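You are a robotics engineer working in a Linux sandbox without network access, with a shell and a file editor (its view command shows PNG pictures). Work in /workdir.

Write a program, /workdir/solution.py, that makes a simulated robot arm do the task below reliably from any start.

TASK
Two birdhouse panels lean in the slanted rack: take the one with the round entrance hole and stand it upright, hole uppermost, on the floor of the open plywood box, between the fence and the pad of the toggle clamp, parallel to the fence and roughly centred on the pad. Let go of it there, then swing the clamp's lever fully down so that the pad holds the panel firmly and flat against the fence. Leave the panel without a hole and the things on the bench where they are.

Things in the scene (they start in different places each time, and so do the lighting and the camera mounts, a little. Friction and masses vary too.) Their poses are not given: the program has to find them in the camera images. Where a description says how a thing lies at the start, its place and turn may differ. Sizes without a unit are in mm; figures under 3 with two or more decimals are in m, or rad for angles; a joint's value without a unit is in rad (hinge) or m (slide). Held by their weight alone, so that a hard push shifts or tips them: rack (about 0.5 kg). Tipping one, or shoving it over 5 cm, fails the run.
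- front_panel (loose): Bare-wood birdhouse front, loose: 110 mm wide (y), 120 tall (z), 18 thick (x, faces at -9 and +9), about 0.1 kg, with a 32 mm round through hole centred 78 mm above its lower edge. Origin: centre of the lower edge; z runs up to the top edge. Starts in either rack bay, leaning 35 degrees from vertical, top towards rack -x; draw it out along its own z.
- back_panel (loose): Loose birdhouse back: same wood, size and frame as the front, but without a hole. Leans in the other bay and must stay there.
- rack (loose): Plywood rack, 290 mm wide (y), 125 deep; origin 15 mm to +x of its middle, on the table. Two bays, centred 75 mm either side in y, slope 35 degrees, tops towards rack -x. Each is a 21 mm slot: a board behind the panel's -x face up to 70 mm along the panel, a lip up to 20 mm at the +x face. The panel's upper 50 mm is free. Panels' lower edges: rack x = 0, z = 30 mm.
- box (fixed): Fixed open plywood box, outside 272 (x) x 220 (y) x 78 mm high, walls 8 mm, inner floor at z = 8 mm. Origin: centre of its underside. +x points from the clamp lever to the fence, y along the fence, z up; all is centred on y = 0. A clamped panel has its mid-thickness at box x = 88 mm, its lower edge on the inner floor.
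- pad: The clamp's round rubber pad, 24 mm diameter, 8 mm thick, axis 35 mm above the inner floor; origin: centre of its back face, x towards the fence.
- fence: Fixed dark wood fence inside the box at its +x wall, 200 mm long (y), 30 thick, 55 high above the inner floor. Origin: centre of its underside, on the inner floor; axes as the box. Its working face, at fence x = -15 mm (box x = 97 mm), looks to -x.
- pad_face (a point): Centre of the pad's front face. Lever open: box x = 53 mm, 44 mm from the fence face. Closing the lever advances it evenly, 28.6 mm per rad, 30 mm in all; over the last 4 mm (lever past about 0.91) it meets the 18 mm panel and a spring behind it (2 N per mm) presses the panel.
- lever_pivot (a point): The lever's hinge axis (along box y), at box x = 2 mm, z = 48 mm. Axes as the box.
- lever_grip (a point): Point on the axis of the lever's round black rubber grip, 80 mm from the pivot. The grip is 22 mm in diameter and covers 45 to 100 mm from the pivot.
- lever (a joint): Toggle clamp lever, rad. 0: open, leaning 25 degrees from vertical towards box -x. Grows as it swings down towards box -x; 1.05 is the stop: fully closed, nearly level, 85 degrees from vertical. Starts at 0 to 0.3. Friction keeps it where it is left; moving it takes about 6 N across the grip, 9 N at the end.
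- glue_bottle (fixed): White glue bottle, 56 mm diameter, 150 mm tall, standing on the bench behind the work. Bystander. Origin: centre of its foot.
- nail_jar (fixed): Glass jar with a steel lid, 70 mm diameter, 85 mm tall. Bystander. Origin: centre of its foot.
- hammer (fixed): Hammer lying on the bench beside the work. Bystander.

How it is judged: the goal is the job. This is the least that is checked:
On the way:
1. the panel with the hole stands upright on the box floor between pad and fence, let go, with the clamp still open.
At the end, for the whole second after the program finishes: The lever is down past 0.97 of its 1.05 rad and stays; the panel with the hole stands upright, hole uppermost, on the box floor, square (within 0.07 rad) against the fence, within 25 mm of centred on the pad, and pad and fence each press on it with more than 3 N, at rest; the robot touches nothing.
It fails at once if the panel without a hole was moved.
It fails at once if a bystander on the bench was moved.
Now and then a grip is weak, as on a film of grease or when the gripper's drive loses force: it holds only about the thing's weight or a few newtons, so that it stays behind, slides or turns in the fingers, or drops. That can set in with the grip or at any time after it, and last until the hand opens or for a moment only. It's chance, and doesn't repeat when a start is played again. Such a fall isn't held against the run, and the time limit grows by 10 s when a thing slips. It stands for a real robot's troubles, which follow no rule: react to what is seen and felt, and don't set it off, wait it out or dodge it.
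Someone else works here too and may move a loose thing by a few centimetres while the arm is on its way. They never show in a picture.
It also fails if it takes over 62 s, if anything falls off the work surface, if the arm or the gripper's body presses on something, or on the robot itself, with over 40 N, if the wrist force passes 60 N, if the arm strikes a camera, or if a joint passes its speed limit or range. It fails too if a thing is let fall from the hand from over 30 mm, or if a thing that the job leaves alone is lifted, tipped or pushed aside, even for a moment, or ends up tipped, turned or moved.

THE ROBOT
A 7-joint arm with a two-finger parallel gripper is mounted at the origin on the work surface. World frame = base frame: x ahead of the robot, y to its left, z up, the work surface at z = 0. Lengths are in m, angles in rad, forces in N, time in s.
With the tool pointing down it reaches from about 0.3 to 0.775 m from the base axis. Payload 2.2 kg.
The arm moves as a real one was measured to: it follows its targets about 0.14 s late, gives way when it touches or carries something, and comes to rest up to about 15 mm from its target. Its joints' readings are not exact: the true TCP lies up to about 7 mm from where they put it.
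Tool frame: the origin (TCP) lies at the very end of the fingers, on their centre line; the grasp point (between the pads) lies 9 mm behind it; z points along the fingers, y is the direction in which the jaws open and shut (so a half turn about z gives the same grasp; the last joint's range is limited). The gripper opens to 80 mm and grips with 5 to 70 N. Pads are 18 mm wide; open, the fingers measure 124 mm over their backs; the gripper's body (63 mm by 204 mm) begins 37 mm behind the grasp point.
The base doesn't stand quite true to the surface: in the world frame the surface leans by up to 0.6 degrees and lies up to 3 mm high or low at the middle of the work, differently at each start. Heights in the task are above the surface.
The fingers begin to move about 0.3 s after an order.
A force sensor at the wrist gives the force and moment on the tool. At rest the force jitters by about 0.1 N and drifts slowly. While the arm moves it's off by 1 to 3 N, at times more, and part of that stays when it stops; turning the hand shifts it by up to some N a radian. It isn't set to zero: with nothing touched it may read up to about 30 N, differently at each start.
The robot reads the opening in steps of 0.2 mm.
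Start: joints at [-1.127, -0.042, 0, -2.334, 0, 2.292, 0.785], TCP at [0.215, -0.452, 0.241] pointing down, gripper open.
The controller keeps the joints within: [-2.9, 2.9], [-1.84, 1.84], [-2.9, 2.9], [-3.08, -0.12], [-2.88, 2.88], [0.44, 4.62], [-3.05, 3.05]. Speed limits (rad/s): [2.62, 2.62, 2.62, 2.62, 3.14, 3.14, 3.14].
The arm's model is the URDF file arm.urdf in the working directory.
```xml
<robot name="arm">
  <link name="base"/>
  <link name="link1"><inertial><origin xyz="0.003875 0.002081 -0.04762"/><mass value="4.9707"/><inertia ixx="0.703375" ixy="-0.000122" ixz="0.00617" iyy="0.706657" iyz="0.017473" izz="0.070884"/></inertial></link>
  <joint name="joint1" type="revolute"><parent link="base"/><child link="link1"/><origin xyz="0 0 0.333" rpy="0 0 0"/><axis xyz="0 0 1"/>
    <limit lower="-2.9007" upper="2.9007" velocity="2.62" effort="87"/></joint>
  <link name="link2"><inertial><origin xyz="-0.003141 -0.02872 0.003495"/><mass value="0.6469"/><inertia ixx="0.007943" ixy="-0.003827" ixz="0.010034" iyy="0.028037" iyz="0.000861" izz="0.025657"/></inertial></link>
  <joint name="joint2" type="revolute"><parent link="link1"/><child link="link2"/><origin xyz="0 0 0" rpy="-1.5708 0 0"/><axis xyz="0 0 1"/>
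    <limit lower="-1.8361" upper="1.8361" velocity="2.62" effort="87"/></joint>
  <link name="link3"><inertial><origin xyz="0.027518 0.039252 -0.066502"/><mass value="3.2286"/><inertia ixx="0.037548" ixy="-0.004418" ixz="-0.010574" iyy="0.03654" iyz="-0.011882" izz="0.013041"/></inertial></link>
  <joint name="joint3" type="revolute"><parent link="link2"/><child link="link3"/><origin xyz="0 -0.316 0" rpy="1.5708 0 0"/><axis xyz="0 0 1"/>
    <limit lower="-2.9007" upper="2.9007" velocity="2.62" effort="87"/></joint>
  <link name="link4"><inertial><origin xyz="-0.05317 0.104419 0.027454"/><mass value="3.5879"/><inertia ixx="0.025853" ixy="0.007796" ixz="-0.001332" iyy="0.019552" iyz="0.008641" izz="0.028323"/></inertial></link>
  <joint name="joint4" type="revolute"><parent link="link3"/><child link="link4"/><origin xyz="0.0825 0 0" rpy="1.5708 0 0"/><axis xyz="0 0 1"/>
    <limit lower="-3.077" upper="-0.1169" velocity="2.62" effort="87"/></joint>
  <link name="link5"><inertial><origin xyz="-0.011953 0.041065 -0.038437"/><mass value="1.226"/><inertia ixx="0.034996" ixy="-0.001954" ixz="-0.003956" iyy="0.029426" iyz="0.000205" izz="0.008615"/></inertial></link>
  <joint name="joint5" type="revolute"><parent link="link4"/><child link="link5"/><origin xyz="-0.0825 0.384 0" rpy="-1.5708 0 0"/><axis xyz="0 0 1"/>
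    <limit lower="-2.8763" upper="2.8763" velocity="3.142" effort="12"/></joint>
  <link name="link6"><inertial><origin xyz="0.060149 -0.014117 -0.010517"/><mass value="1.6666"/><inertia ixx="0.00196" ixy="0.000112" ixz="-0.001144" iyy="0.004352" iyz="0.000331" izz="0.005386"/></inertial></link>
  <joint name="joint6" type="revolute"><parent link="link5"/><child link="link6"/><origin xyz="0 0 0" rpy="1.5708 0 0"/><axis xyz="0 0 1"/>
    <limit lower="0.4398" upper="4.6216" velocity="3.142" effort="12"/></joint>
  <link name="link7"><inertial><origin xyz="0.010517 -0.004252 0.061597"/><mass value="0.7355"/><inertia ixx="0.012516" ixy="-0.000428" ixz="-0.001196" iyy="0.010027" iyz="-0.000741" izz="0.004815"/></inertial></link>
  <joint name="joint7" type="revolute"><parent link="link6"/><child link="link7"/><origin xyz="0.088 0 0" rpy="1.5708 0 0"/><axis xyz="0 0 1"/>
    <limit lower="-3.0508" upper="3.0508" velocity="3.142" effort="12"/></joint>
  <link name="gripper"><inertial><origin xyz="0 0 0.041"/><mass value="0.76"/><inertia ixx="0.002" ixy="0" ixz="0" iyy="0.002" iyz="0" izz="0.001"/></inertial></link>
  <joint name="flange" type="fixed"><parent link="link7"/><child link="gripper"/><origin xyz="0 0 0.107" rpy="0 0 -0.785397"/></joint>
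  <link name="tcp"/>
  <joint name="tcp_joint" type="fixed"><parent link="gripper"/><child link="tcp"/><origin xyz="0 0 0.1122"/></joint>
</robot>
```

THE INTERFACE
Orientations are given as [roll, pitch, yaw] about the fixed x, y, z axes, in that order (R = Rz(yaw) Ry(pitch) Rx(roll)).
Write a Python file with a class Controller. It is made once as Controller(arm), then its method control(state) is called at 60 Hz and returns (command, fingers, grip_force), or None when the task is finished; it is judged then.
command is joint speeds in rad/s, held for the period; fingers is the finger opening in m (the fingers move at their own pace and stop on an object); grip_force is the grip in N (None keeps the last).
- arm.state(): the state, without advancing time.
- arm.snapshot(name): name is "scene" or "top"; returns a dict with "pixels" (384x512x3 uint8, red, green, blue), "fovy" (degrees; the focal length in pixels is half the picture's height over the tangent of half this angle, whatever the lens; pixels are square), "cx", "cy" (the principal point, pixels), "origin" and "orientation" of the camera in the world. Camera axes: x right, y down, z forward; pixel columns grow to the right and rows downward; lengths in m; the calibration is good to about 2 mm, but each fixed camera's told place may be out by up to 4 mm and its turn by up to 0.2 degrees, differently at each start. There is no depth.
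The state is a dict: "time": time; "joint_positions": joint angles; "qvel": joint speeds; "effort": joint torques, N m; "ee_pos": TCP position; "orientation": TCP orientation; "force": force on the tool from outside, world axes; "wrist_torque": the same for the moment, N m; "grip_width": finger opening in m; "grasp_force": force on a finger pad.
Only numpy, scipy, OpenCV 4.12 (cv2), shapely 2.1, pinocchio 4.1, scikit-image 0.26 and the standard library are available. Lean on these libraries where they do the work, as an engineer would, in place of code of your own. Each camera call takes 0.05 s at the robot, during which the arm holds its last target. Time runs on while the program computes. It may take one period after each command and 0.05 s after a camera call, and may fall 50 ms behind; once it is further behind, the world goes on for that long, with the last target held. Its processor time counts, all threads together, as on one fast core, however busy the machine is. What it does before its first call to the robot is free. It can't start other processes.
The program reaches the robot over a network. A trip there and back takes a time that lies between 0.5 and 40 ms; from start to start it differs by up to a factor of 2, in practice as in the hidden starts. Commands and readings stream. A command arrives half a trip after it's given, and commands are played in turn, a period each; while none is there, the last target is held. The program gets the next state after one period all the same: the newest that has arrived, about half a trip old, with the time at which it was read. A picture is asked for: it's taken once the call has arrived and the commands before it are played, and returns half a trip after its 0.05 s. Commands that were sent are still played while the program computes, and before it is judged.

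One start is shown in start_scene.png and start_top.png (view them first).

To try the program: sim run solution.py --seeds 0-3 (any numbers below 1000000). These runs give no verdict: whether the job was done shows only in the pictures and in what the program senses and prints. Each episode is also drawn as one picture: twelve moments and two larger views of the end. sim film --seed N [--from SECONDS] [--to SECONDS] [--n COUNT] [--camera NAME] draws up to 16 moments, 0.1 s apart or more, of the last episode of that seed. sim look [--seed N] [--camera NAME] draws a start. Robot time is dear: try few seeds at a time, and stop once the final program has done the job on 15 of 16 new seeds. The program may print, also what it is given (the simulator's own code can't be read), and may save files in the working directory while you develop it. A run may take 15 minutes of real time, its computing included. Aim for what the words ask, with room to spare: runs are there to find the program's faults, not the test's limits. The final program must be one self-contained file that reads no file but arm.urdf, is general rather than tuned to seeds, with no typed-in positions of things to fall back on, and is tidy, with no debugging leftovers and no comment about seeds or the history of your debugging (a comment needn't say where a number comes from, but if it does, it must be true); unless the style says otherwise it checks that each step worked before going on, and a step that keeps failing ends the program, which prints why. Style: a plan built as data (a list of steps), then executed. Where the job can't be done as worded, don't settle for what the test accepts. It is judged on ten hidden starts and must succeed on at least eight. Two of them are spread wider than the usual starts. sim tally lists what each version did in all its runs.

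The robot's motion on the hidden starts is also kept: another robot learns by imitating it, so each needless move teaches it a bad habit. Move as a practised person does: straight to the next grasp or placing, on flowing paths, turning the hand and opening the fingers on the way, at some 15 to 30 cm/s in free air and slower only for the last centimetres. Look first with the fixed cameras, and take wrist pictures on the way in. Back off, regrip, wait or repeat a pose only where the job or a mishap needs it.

View /workdir/start_scene.png

View /workdir/start_top.png

```bash
cd /workdir; ls -la; sim --help; sim run --help; sim look --help; sim film --help; nproc; python3 -V
```

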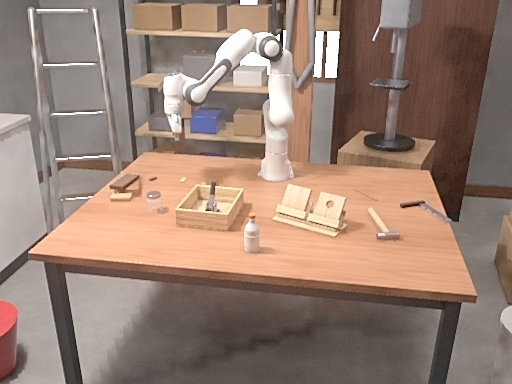

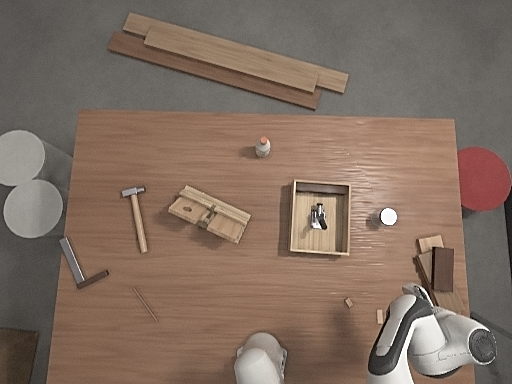

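```text
total 552
drwxr-xr-x  3 agent agent   4096 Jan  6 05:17 .
drwxr-xr-x 23 root  root    4096 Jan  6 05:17 ..
-rw-r--r--  1 agent agent   3568 Jan  1  1970 arm.urdf
drwxr-xr-x  2 agent agent   4096 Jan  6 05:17 pics
-rw-r--r--  1 agent agent 270964 Jan  1  1970 start_scene.png
-rw-r--r--  1 agent agent 272929 Jan  1  1970 start_top.png
usage: sim [-h] {run,look,film,tally} ...

positional arguments:
  {run,look,film,tally}

options:
  -h, --help            show this help message and exit
usage: sim run [-h] [--seeds SEEDS] [--film] program

positional arguments:
  program

options:
  -h, --help     show this help message and exit
  --seeds SEEDS
  --film
usage: sim look [-h] [--seed SEED] [--camera CAMERA]

options:
  -h, --help       show this help message and exit
  --seed SEED
  --camera CAMERA
usage: sim film [-h] [--seed SEED] [--from START] [--to STOP] [--n N]
                [--camera CAMERA]

options:
  -h, --help       show this help message and exit
  --seed SEED
  --from START
  --to STOP
  --n N
  --camera CAMERA
4
Python 3.13.15
```

```bash
cd /workdir; mkdir -p data; cat > grab.py <<'E'
import pickle, os, numpy as np
class Controller:
    def __init__(s, arm):
        d={n:arm.snapshot(n) for n in ("scene","top")}
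        d['scene2']=arm.snapshot('scene'); d['top2']=arm.snapshot('top')
        d['state']=arm.state()
        k=len(os.listdir('data'))
        pickle.dump(d,open(f'data/{k:03d}.pkl','wb'))
        print(k,{n:{a:b for a,b in d[n].items() if a!='pixels'} for n in ('scene','top')}, d['state'])
    def control(s,st): return None
E
time sim run grab.py --seeds 0-0; sim look --seed 1; ls pics data; sim tally
```

```text
seed 0: ran (1.53 s)
  peaks (forces smoothed over 0.04 s; joint_speed as a share of its limit): {'wrist_N': 0.05, 'joint_speed': 0.0}
  printed:
    0 {'scene': {'fovy': 40.56906118859461, 'cx': 264.7191893887408, 'cy': 200.9533530812766, 'origin': array([2.47683441, 0.31573263, 0.98278125]), 'orientation': array([-2.0058444 , -0.01159709,  1.71711667])}, 'top': {'fovy': 64.48978378264788, 'cx': 251.52718762109782, 'cy': 191.13622915050527, 'origin': array([0.43417868, 0.02536425, 1.22770481]), 'orientation': array([-2.99943122,  0.00350962, -1.57669843])}} {'time': 0.2333, 'joint_positions': array([-1.12711382e+00, -4.07230648e-02,  1.19623953e-04, -2.33391372e+00,
            7.63254534e-07,  2.29225738e+00,  7.85459337e-01]), 'qvel': array([-2.95524126e-04,  5.53666011e-05,  1.36611459e-04,  1.67676193e-04,
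           -5.15823082e-04, -6.57943936e-05, -7.38442527e-05]), 'effort': array([-3.00807810e-02, -2.68121615e+01, -6.49743455e-02,  2.10055105e+01,
            4.71966790e-01,  2.36054593e+00, -7.27509254e-03]), 'ee_pos': array([ 0.21468607, -0.45155936,  0.24081404]), 'orientation': array([ 3.14158830e+00,  9.33271364e-04, -1.12705713e+00]), 'force': array([ 2.69511354,  5.18658711, -8.71953231]), 'wrist_torque': array([ 0.16825011, -0.00789424,  0.05069627]), 'grasp_force': 0.0, 'grip_width': 0.080494}
1 run
picture: /workdir/pics/look_1.png
data:
000.pkl

pics:
look_1.png
version 1, grab.py: 1 runs, on seeds 0; peak wrist force 0 N, highest fall 0 mm, largest shift of a thing to be left alone 0 mm
The program as it stands hasn't run.

real	0m2.189s
user	0m0.026s
sys	0m0.004s
```

```bash
cd /workdir; sed -i '/print(k/d' grab.py; for s in $(seq 1 23); do sim run grab.py --seeds $s-$s >/dev/null; done; ls data pics; cat > mont.py <<'E'
import pickle,cv2,numpy as np,sys
for cam,(x0,x1,y0,y1) in (('top',(120,420,110,320)),('scene',(130,400,140,290))):
  for part in range(2):
    ims=[]
    for k in range(12*part,12*part+12):
        d=pickle.load(open(f'data/{k:03d}.pkl','rb'))
        im=cv2.resize(d[cam]['pixels'][y0:y1,x0:x1,::-1],None,fx=2,fy=2,interpolation=cv2.INTER_CUBIC)
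        cv2.putText(im,str(k),(5,20),0,.7,(0,255,0),2); ims.append(im)
        if cam=='top':print(k,[ (np.round(d[c]['origin'],2),np.round(d[c]['orientation'],2),round(d[c]['fovy'],1)) for c in ('top','scene')])
    cv2.imwrite(f'pics/m_{cam}{part}.png',np.vstack([np.hstack(ims[i:i+3]) for i in range(0,12,3)]))
E
python3 mont.py
```

```text
data:
000.pkl
001.pkl
002.pkl
003.pkl
004.pkl
005.pkl
006.pkl
007.pkl
008.pkl
009.pkl
010.pkl
011.pkl
012.pkl
013.pkl
014.pkl
015.pkl
016.pkl
017.pkl
018.pkl
019.pkl
020.pkl
021.pkl
022.pkl
023.pkl

pics:
look_1.png
0 [(array([0.43, 0.03, 1.23]), array([-3.  ,  0.  , -1.58]), 64.5), (array([2.48, 0.32, 0.98]), array([-2.01, -0.01,  1.72]), 40.6)]
1 [(array([0.43, 0.04, 1.25]), array([-3.  ,  0.  , -1.59]), 64.5), (array([2.49, 0.3 , 0.93]), array([-1.99, -0.01,  1.7 ]), 40.6)]
2 [(array([0.43, 0.05, 1.25]), array([-2.99, -0.02, -1.56]), 64.5), (array([2.49, 0.32, 0.97]), array([-2.01,  0.02,  1.71]), 40.6)]
3 [(array([0.43, 0.04, 1.25]), array([-3.02,  0.01, -1.55]), 64.5), (array([2.49, 0.31, 0.99]), array([-2.01,  0.01,  1.71]), 40.6)]
4 [(array([0.43, 0.03, 1.26]), array([-2.99,  0.01, -1.56]), 64.5), (array([2.5 , 0.34, 0.96]), array([-1.99,  0.01,  1.71]), 40.6)]
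5 [(array([0.43, 0.04, 1.24]), array([-3.  , -0.01, -1.59]), 64.5), (array([2.48, 0.3 , 0.97]), array([-2.  , -0.03,  1.73]), 40.6)]
6 [(array([0.46, 0.03, 1.24]), array([-3.02, -0.  , -1.56]), 64.5), (array([2.48, 0.31, 0.96]), array([-2.  , -0.  ,  1.71]), 40.6)]
7 [(array([0.41, 0.02, 1.23]), array([-2.98,  0.02, -1.54]), 64.5), (array([2.47, 0.29, 0.95]), array([-2.  ,  0.02,  1.7 ]), 40.6)]
8 [(array([0.45, 0.05, 1.24]), array([-3.02, -0.03, -1.55]), 64.5), (array([2.51, 0.32, 0.93]), array([-1.97,  0.02,  1.71]), 40.6)]
9 [(array([0.44, 0.05, 1.25]), array([-3. , -0. , -1.6]), 64.5), (array([2.49, 0.33, 0.94]), array([-1.98, -0.  ,  1.72]), 40.6)]
10 [(array([0.46, 0.03, 1.26]), array([-3.05, -0.01, -1.55]), 64.5), (array([2.49, 0.32, 0.95]), array([-2.  , -0.01,  1.72]), 40.6)]
11 [(array([0.42, 0.04, 1.25]), array([-2.99,  0.01, -1.58]), 64.5), (array([2.47, 0.34, 0.97]), array([-2.  ,  0.  ,  1.73]), 40.6)]
12 [(array([0.43, 0.05, 1.24]), array([-3.  , -0.02, -1.57]), 64.5), (array([2.48, 0.33, 0.99]), array([-2.01, -0.01,  1.73]), 40.6)]
13 [(array([0.46, 0.04, 1.25]), array([-3.03,  0.01, -1.58]), 64.5), (array([2.51, 0.32, 0.96]), array([-1.99,  0.01,  1.71]), 40.6)]
14 [(array([0.44, 0.05, 1.24]), array([-3.03, -0.01, -1.55]), 64.5), (array([2.49, 0.31, 0.97]), array([-2.  , -0.02,  1.72]), 40.6)]
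15 [(array([0.42, 0.04, 1.25]), array([-3.  ,  0.01, -1.55]), 64.5), (array([2.48, 0.29, 0.96]), array([-2.  , -0.03,  1.71]), 40.6)]
16 [(array([0.43, 0.03, 1.25]), array([-2.99,  0.02, -1.59]), 64.5), (array([2.5 , 0.32, 0.95]), array([-1.99,  0.03,  1.7 ]), 40.6)]
17 [(array([0.45, 0.04, 1.24]), array([-3.03,  0.01, -1.55]), 64.5), (array([2.49, 0.3 , 0.97]), array([-2. , -0. ,  1.7]), 40.6)]
18 [(array([0.43, 0.02, 1.25]), array([-3.02,  0.02, -1.55]), 64.5), (array([2.48, 0.32, 0.97]), array([-2.  ,  0.01,  1.71]), 40.6)]
19 [(array([0.44, 0.03, 1.25]), array([-3.  ,  0.  , -1.57]), 64.5), (array([2.5 , 0.31, 0.97]), array([-1.99, -0.01,  1.72]), 40.6)]
20 [(array([0.44, 0.07, 1.25]), array([-3.02, -0.04, -1.57]), 64.5), (array([2.48, 0.31, 0.99]), array([-2.01,  0.02,  1.7 ]), 40.6)]
21 [(array([0.46, 0.06, 1.24]), array([-3.01, -0.03, -1.59]), 64.5), (array([2.49, 0.31, 0.96]), array([-2.  ,  0.02,  1.69]), 40.6)]
22 [(array([0.43, 0.03, 1.22]), array([-3.  ,  0.01, -1.58]), 64.5), (array([2.49, 0.34, 0.96]), array([-1.99,  0.01,  1.72]), 40.6)]
23 [(array([0.44, 0.05, 1.26]), array([-3.02, -0.02, -1.55]), 64.5), (array([2.48, 0.33, 0.96]), array([-1.99, -0.02,  1.73]), 40.6)]
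```

View /workdir/pics/m_top0.png

View /workdir/pics/m_scene0.png

View /workdir/pics/m_top1.png

View /workdir/pics/m_scene1.png

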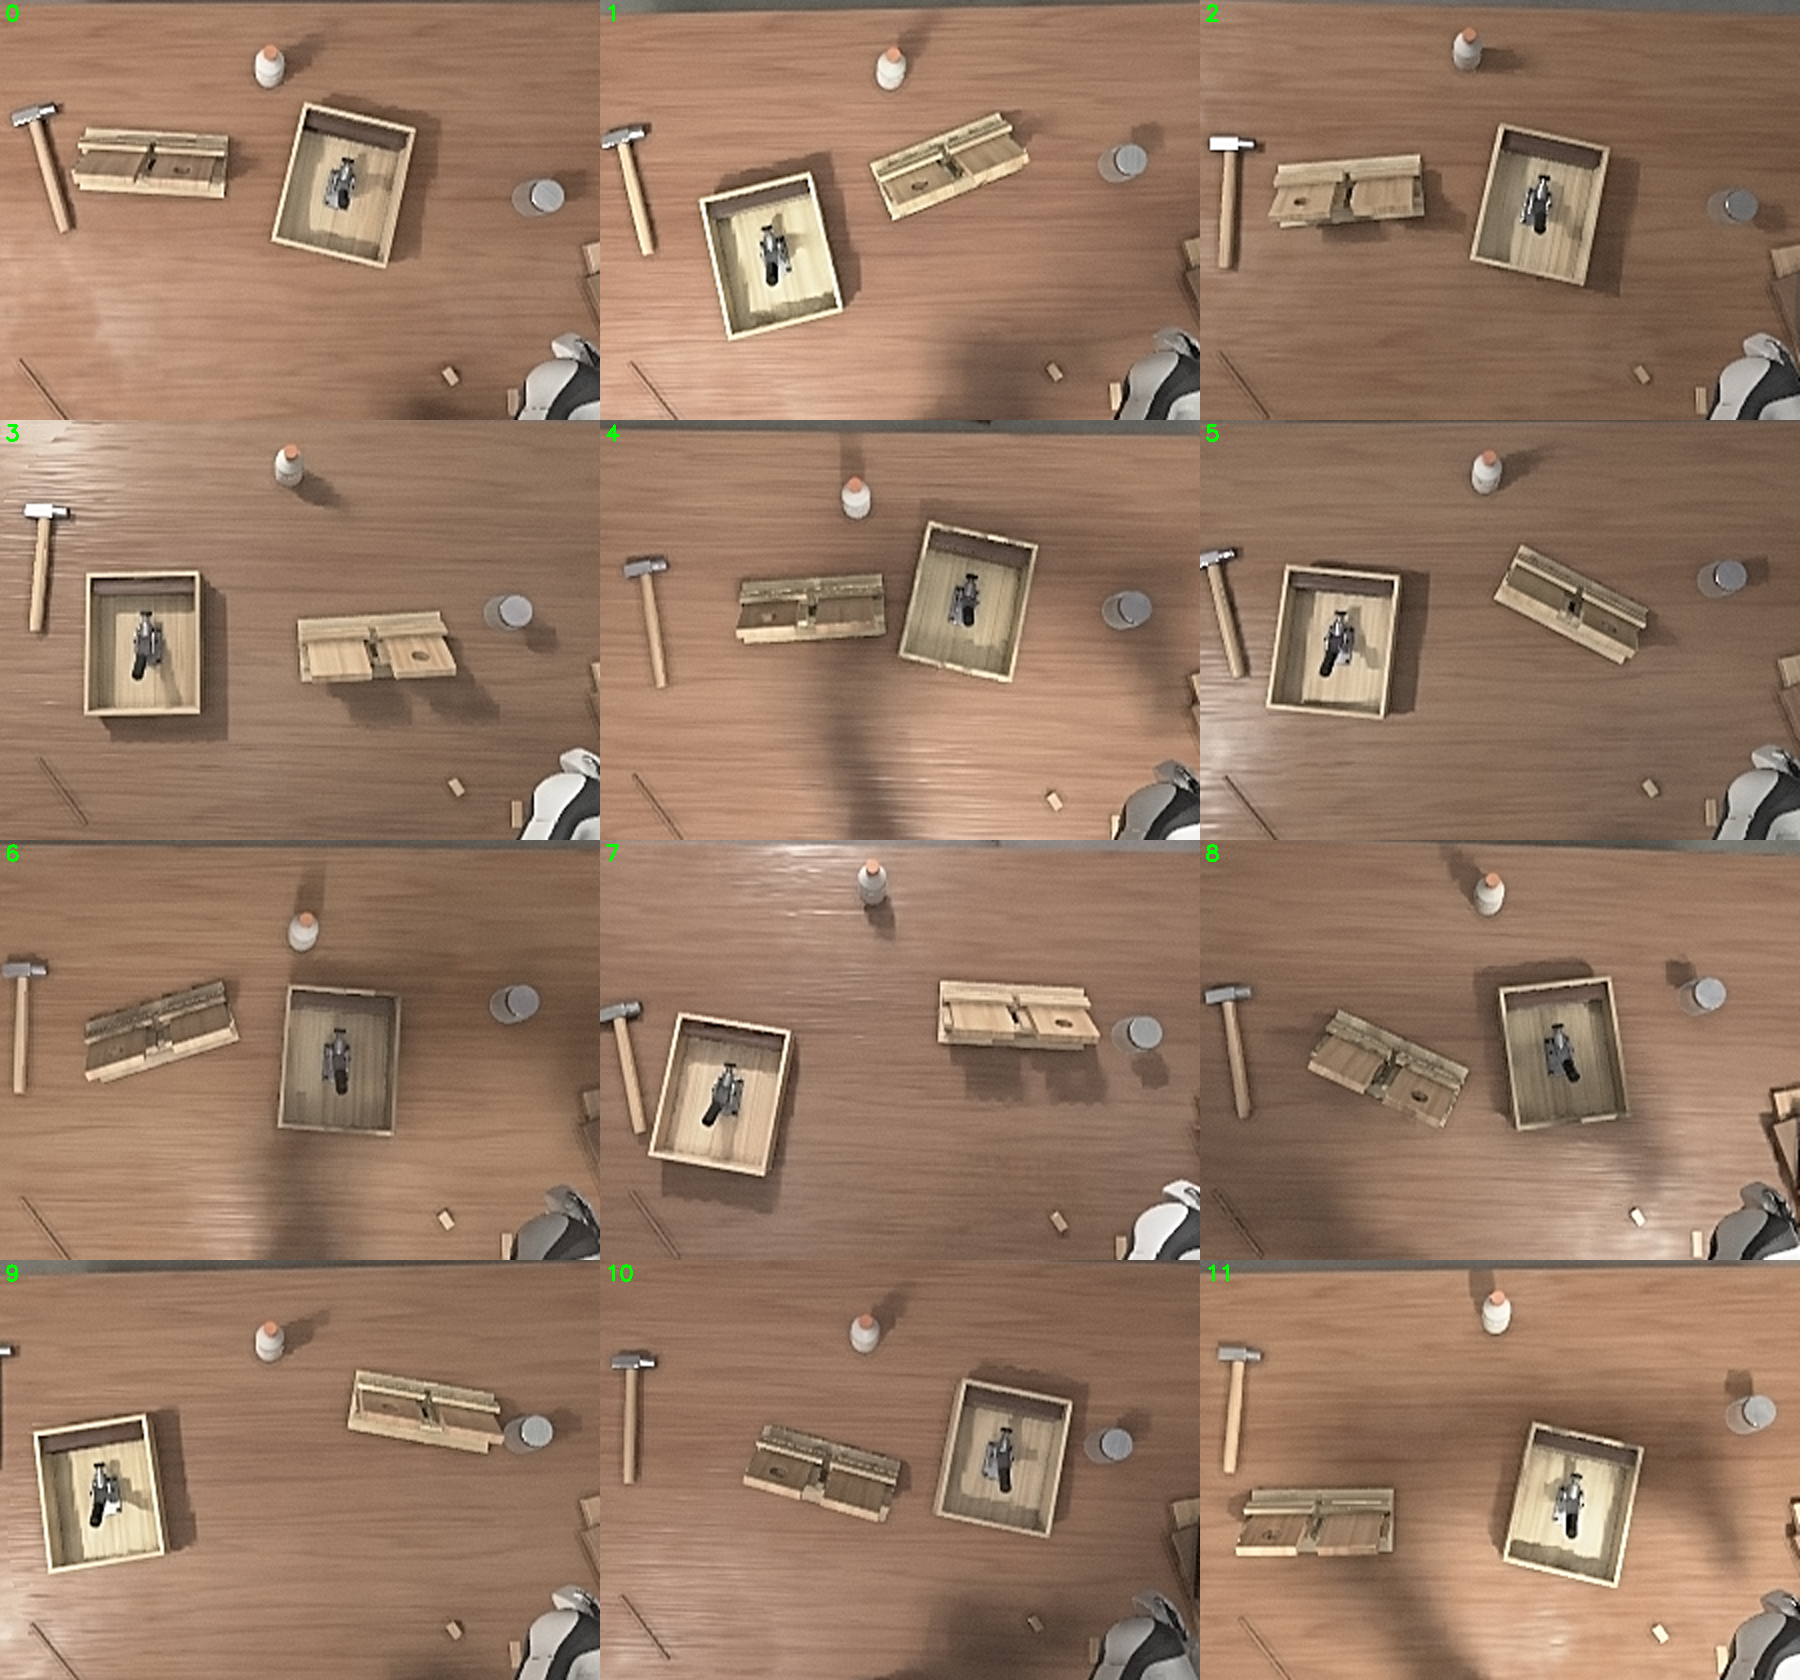

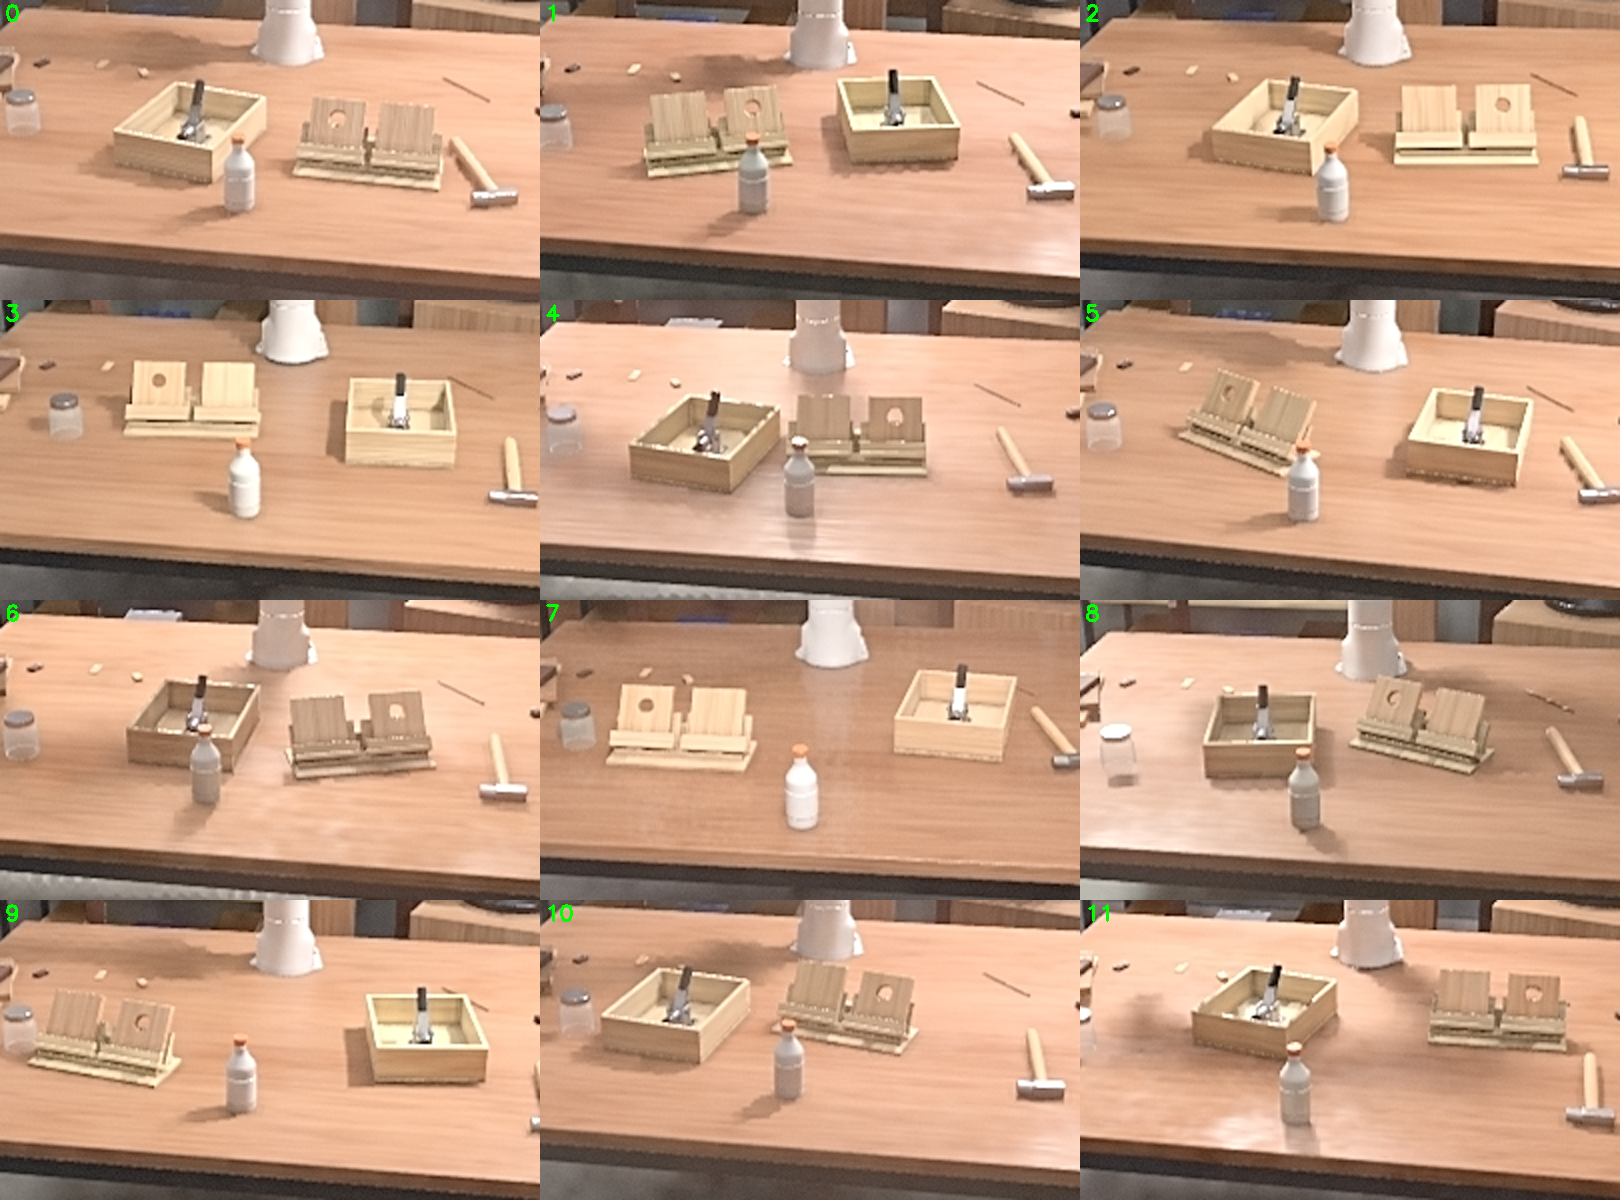

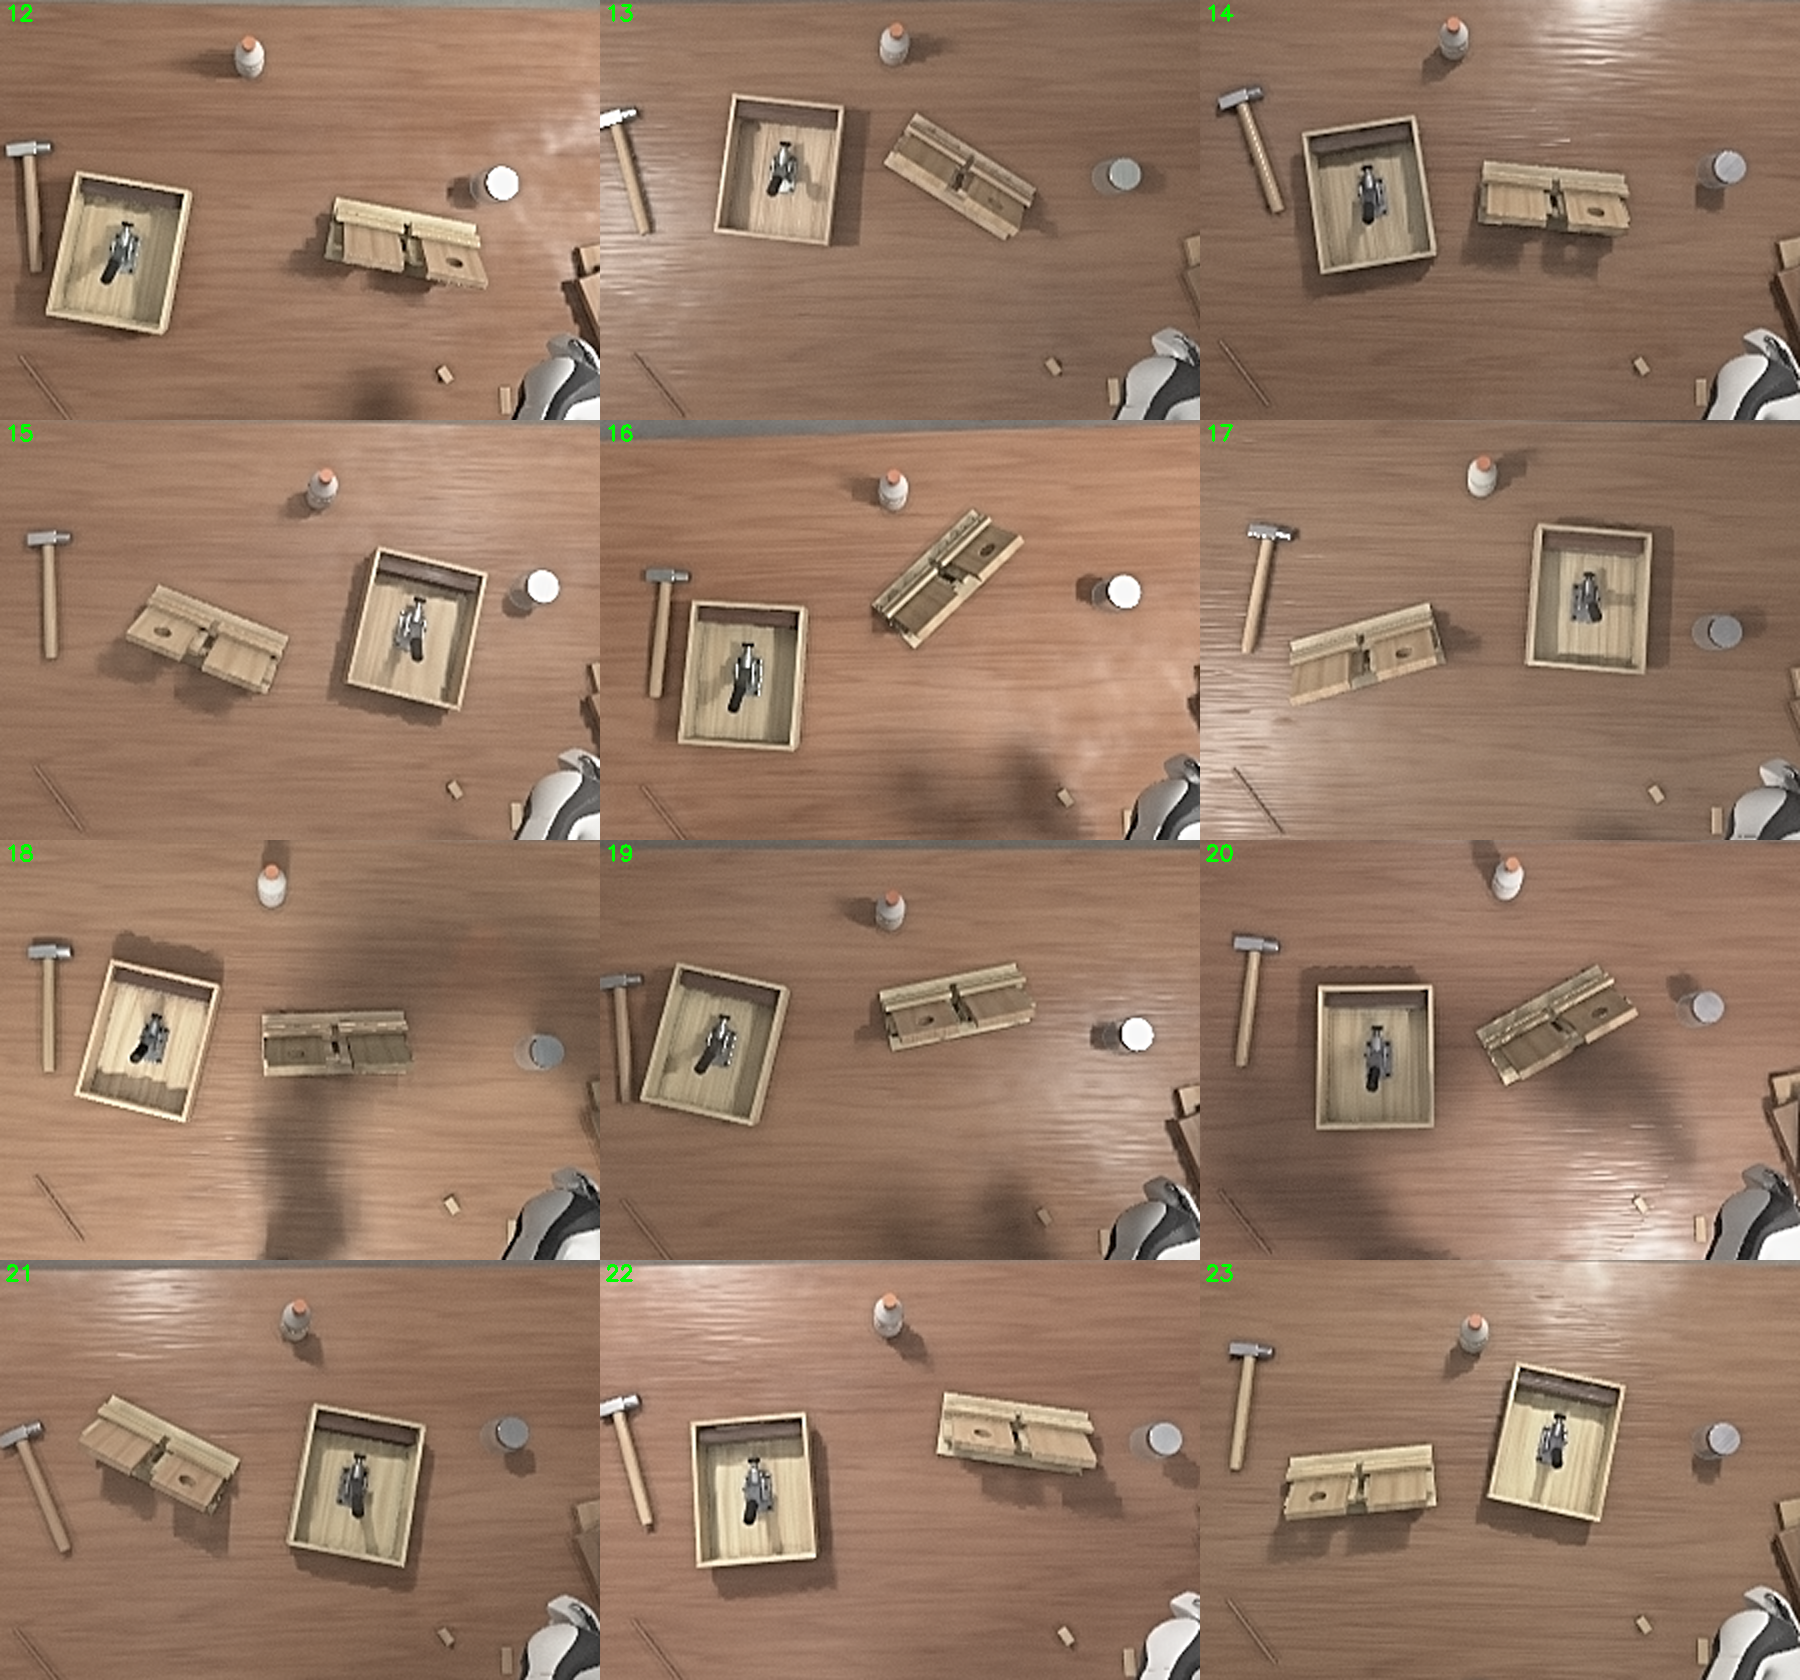

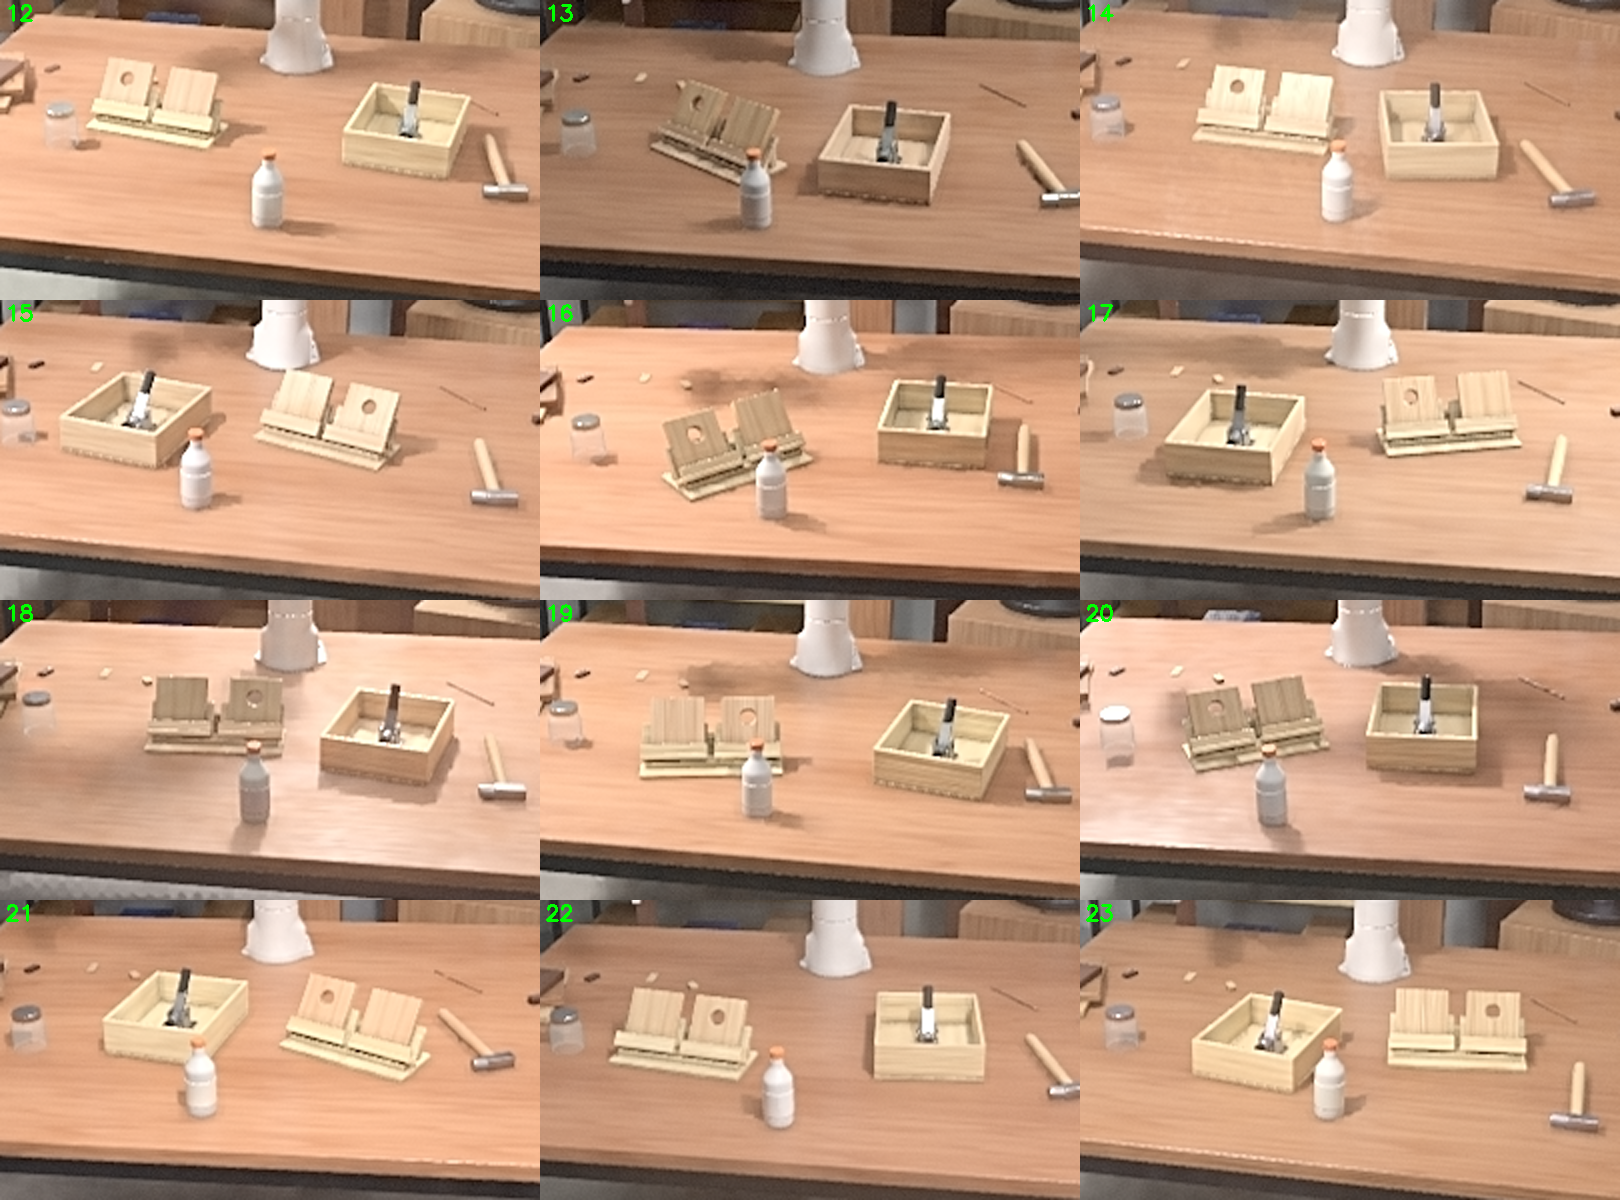

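```bash
cd /workdir; cat > m2.py <<'E'
import pickle,cv2,numpy as np,sys
ims=[]
for k in (0,4,6,7,9,13,16,18,20):
    d=pickle.load(open(f'data/{k:03d}.pkl','rb'))
    p=cv2.GaussianBlur(d['top']['pixels'].astype(np.float32),(0,0),.8)
    h=(p[...,1]-p[...,2])/np.maximum(p[...,0]-p[...,2],8)
    im=cv2.applyColorMap(np.clip(h*255,0,255).astype(np.uint8),cv2.COLORMAP_TURBO)
    ims.append(im)
cv2.imwrite('pics/a.png',np.vstack([np.hstack(ims[i:i+3]) for i in range(0,9,3)]))
ims=[]
for k,c,x,y in ((3,'scene',226,197),(15,'scene',294,198),(16,'scene',229,210),(3,'top',308,224),(15,'top',222,220),(16,'top',294,190)):
    d=pickle.load(open(f'data/{k:03d}.pkl','rb'))
    ims.append(cv2.resize(d[c]['pixels'][y-40:y+40,x-48:x+48,::-1],None,fx=6,fy=6,interpolation=cv2.INTER_CUBIC))
cv2.imwrite('pics/b.png',np.vstack([np.hstack(ims[i:i+3]) for i in range(0,6,3)]))
print(np.std(d['top']['pixels'].astype(float)-d['top2']['pixels']), cv2.imread('pics/look_1.png').shape)
E
python3 m2.py; sim look --seed 1 --camera foo
```

View /workdir/pics/a.png

View /workdir/pics/b.png

```text
3.073987354650451 (384, 512, 3)
refused: cameras: scene, top
```

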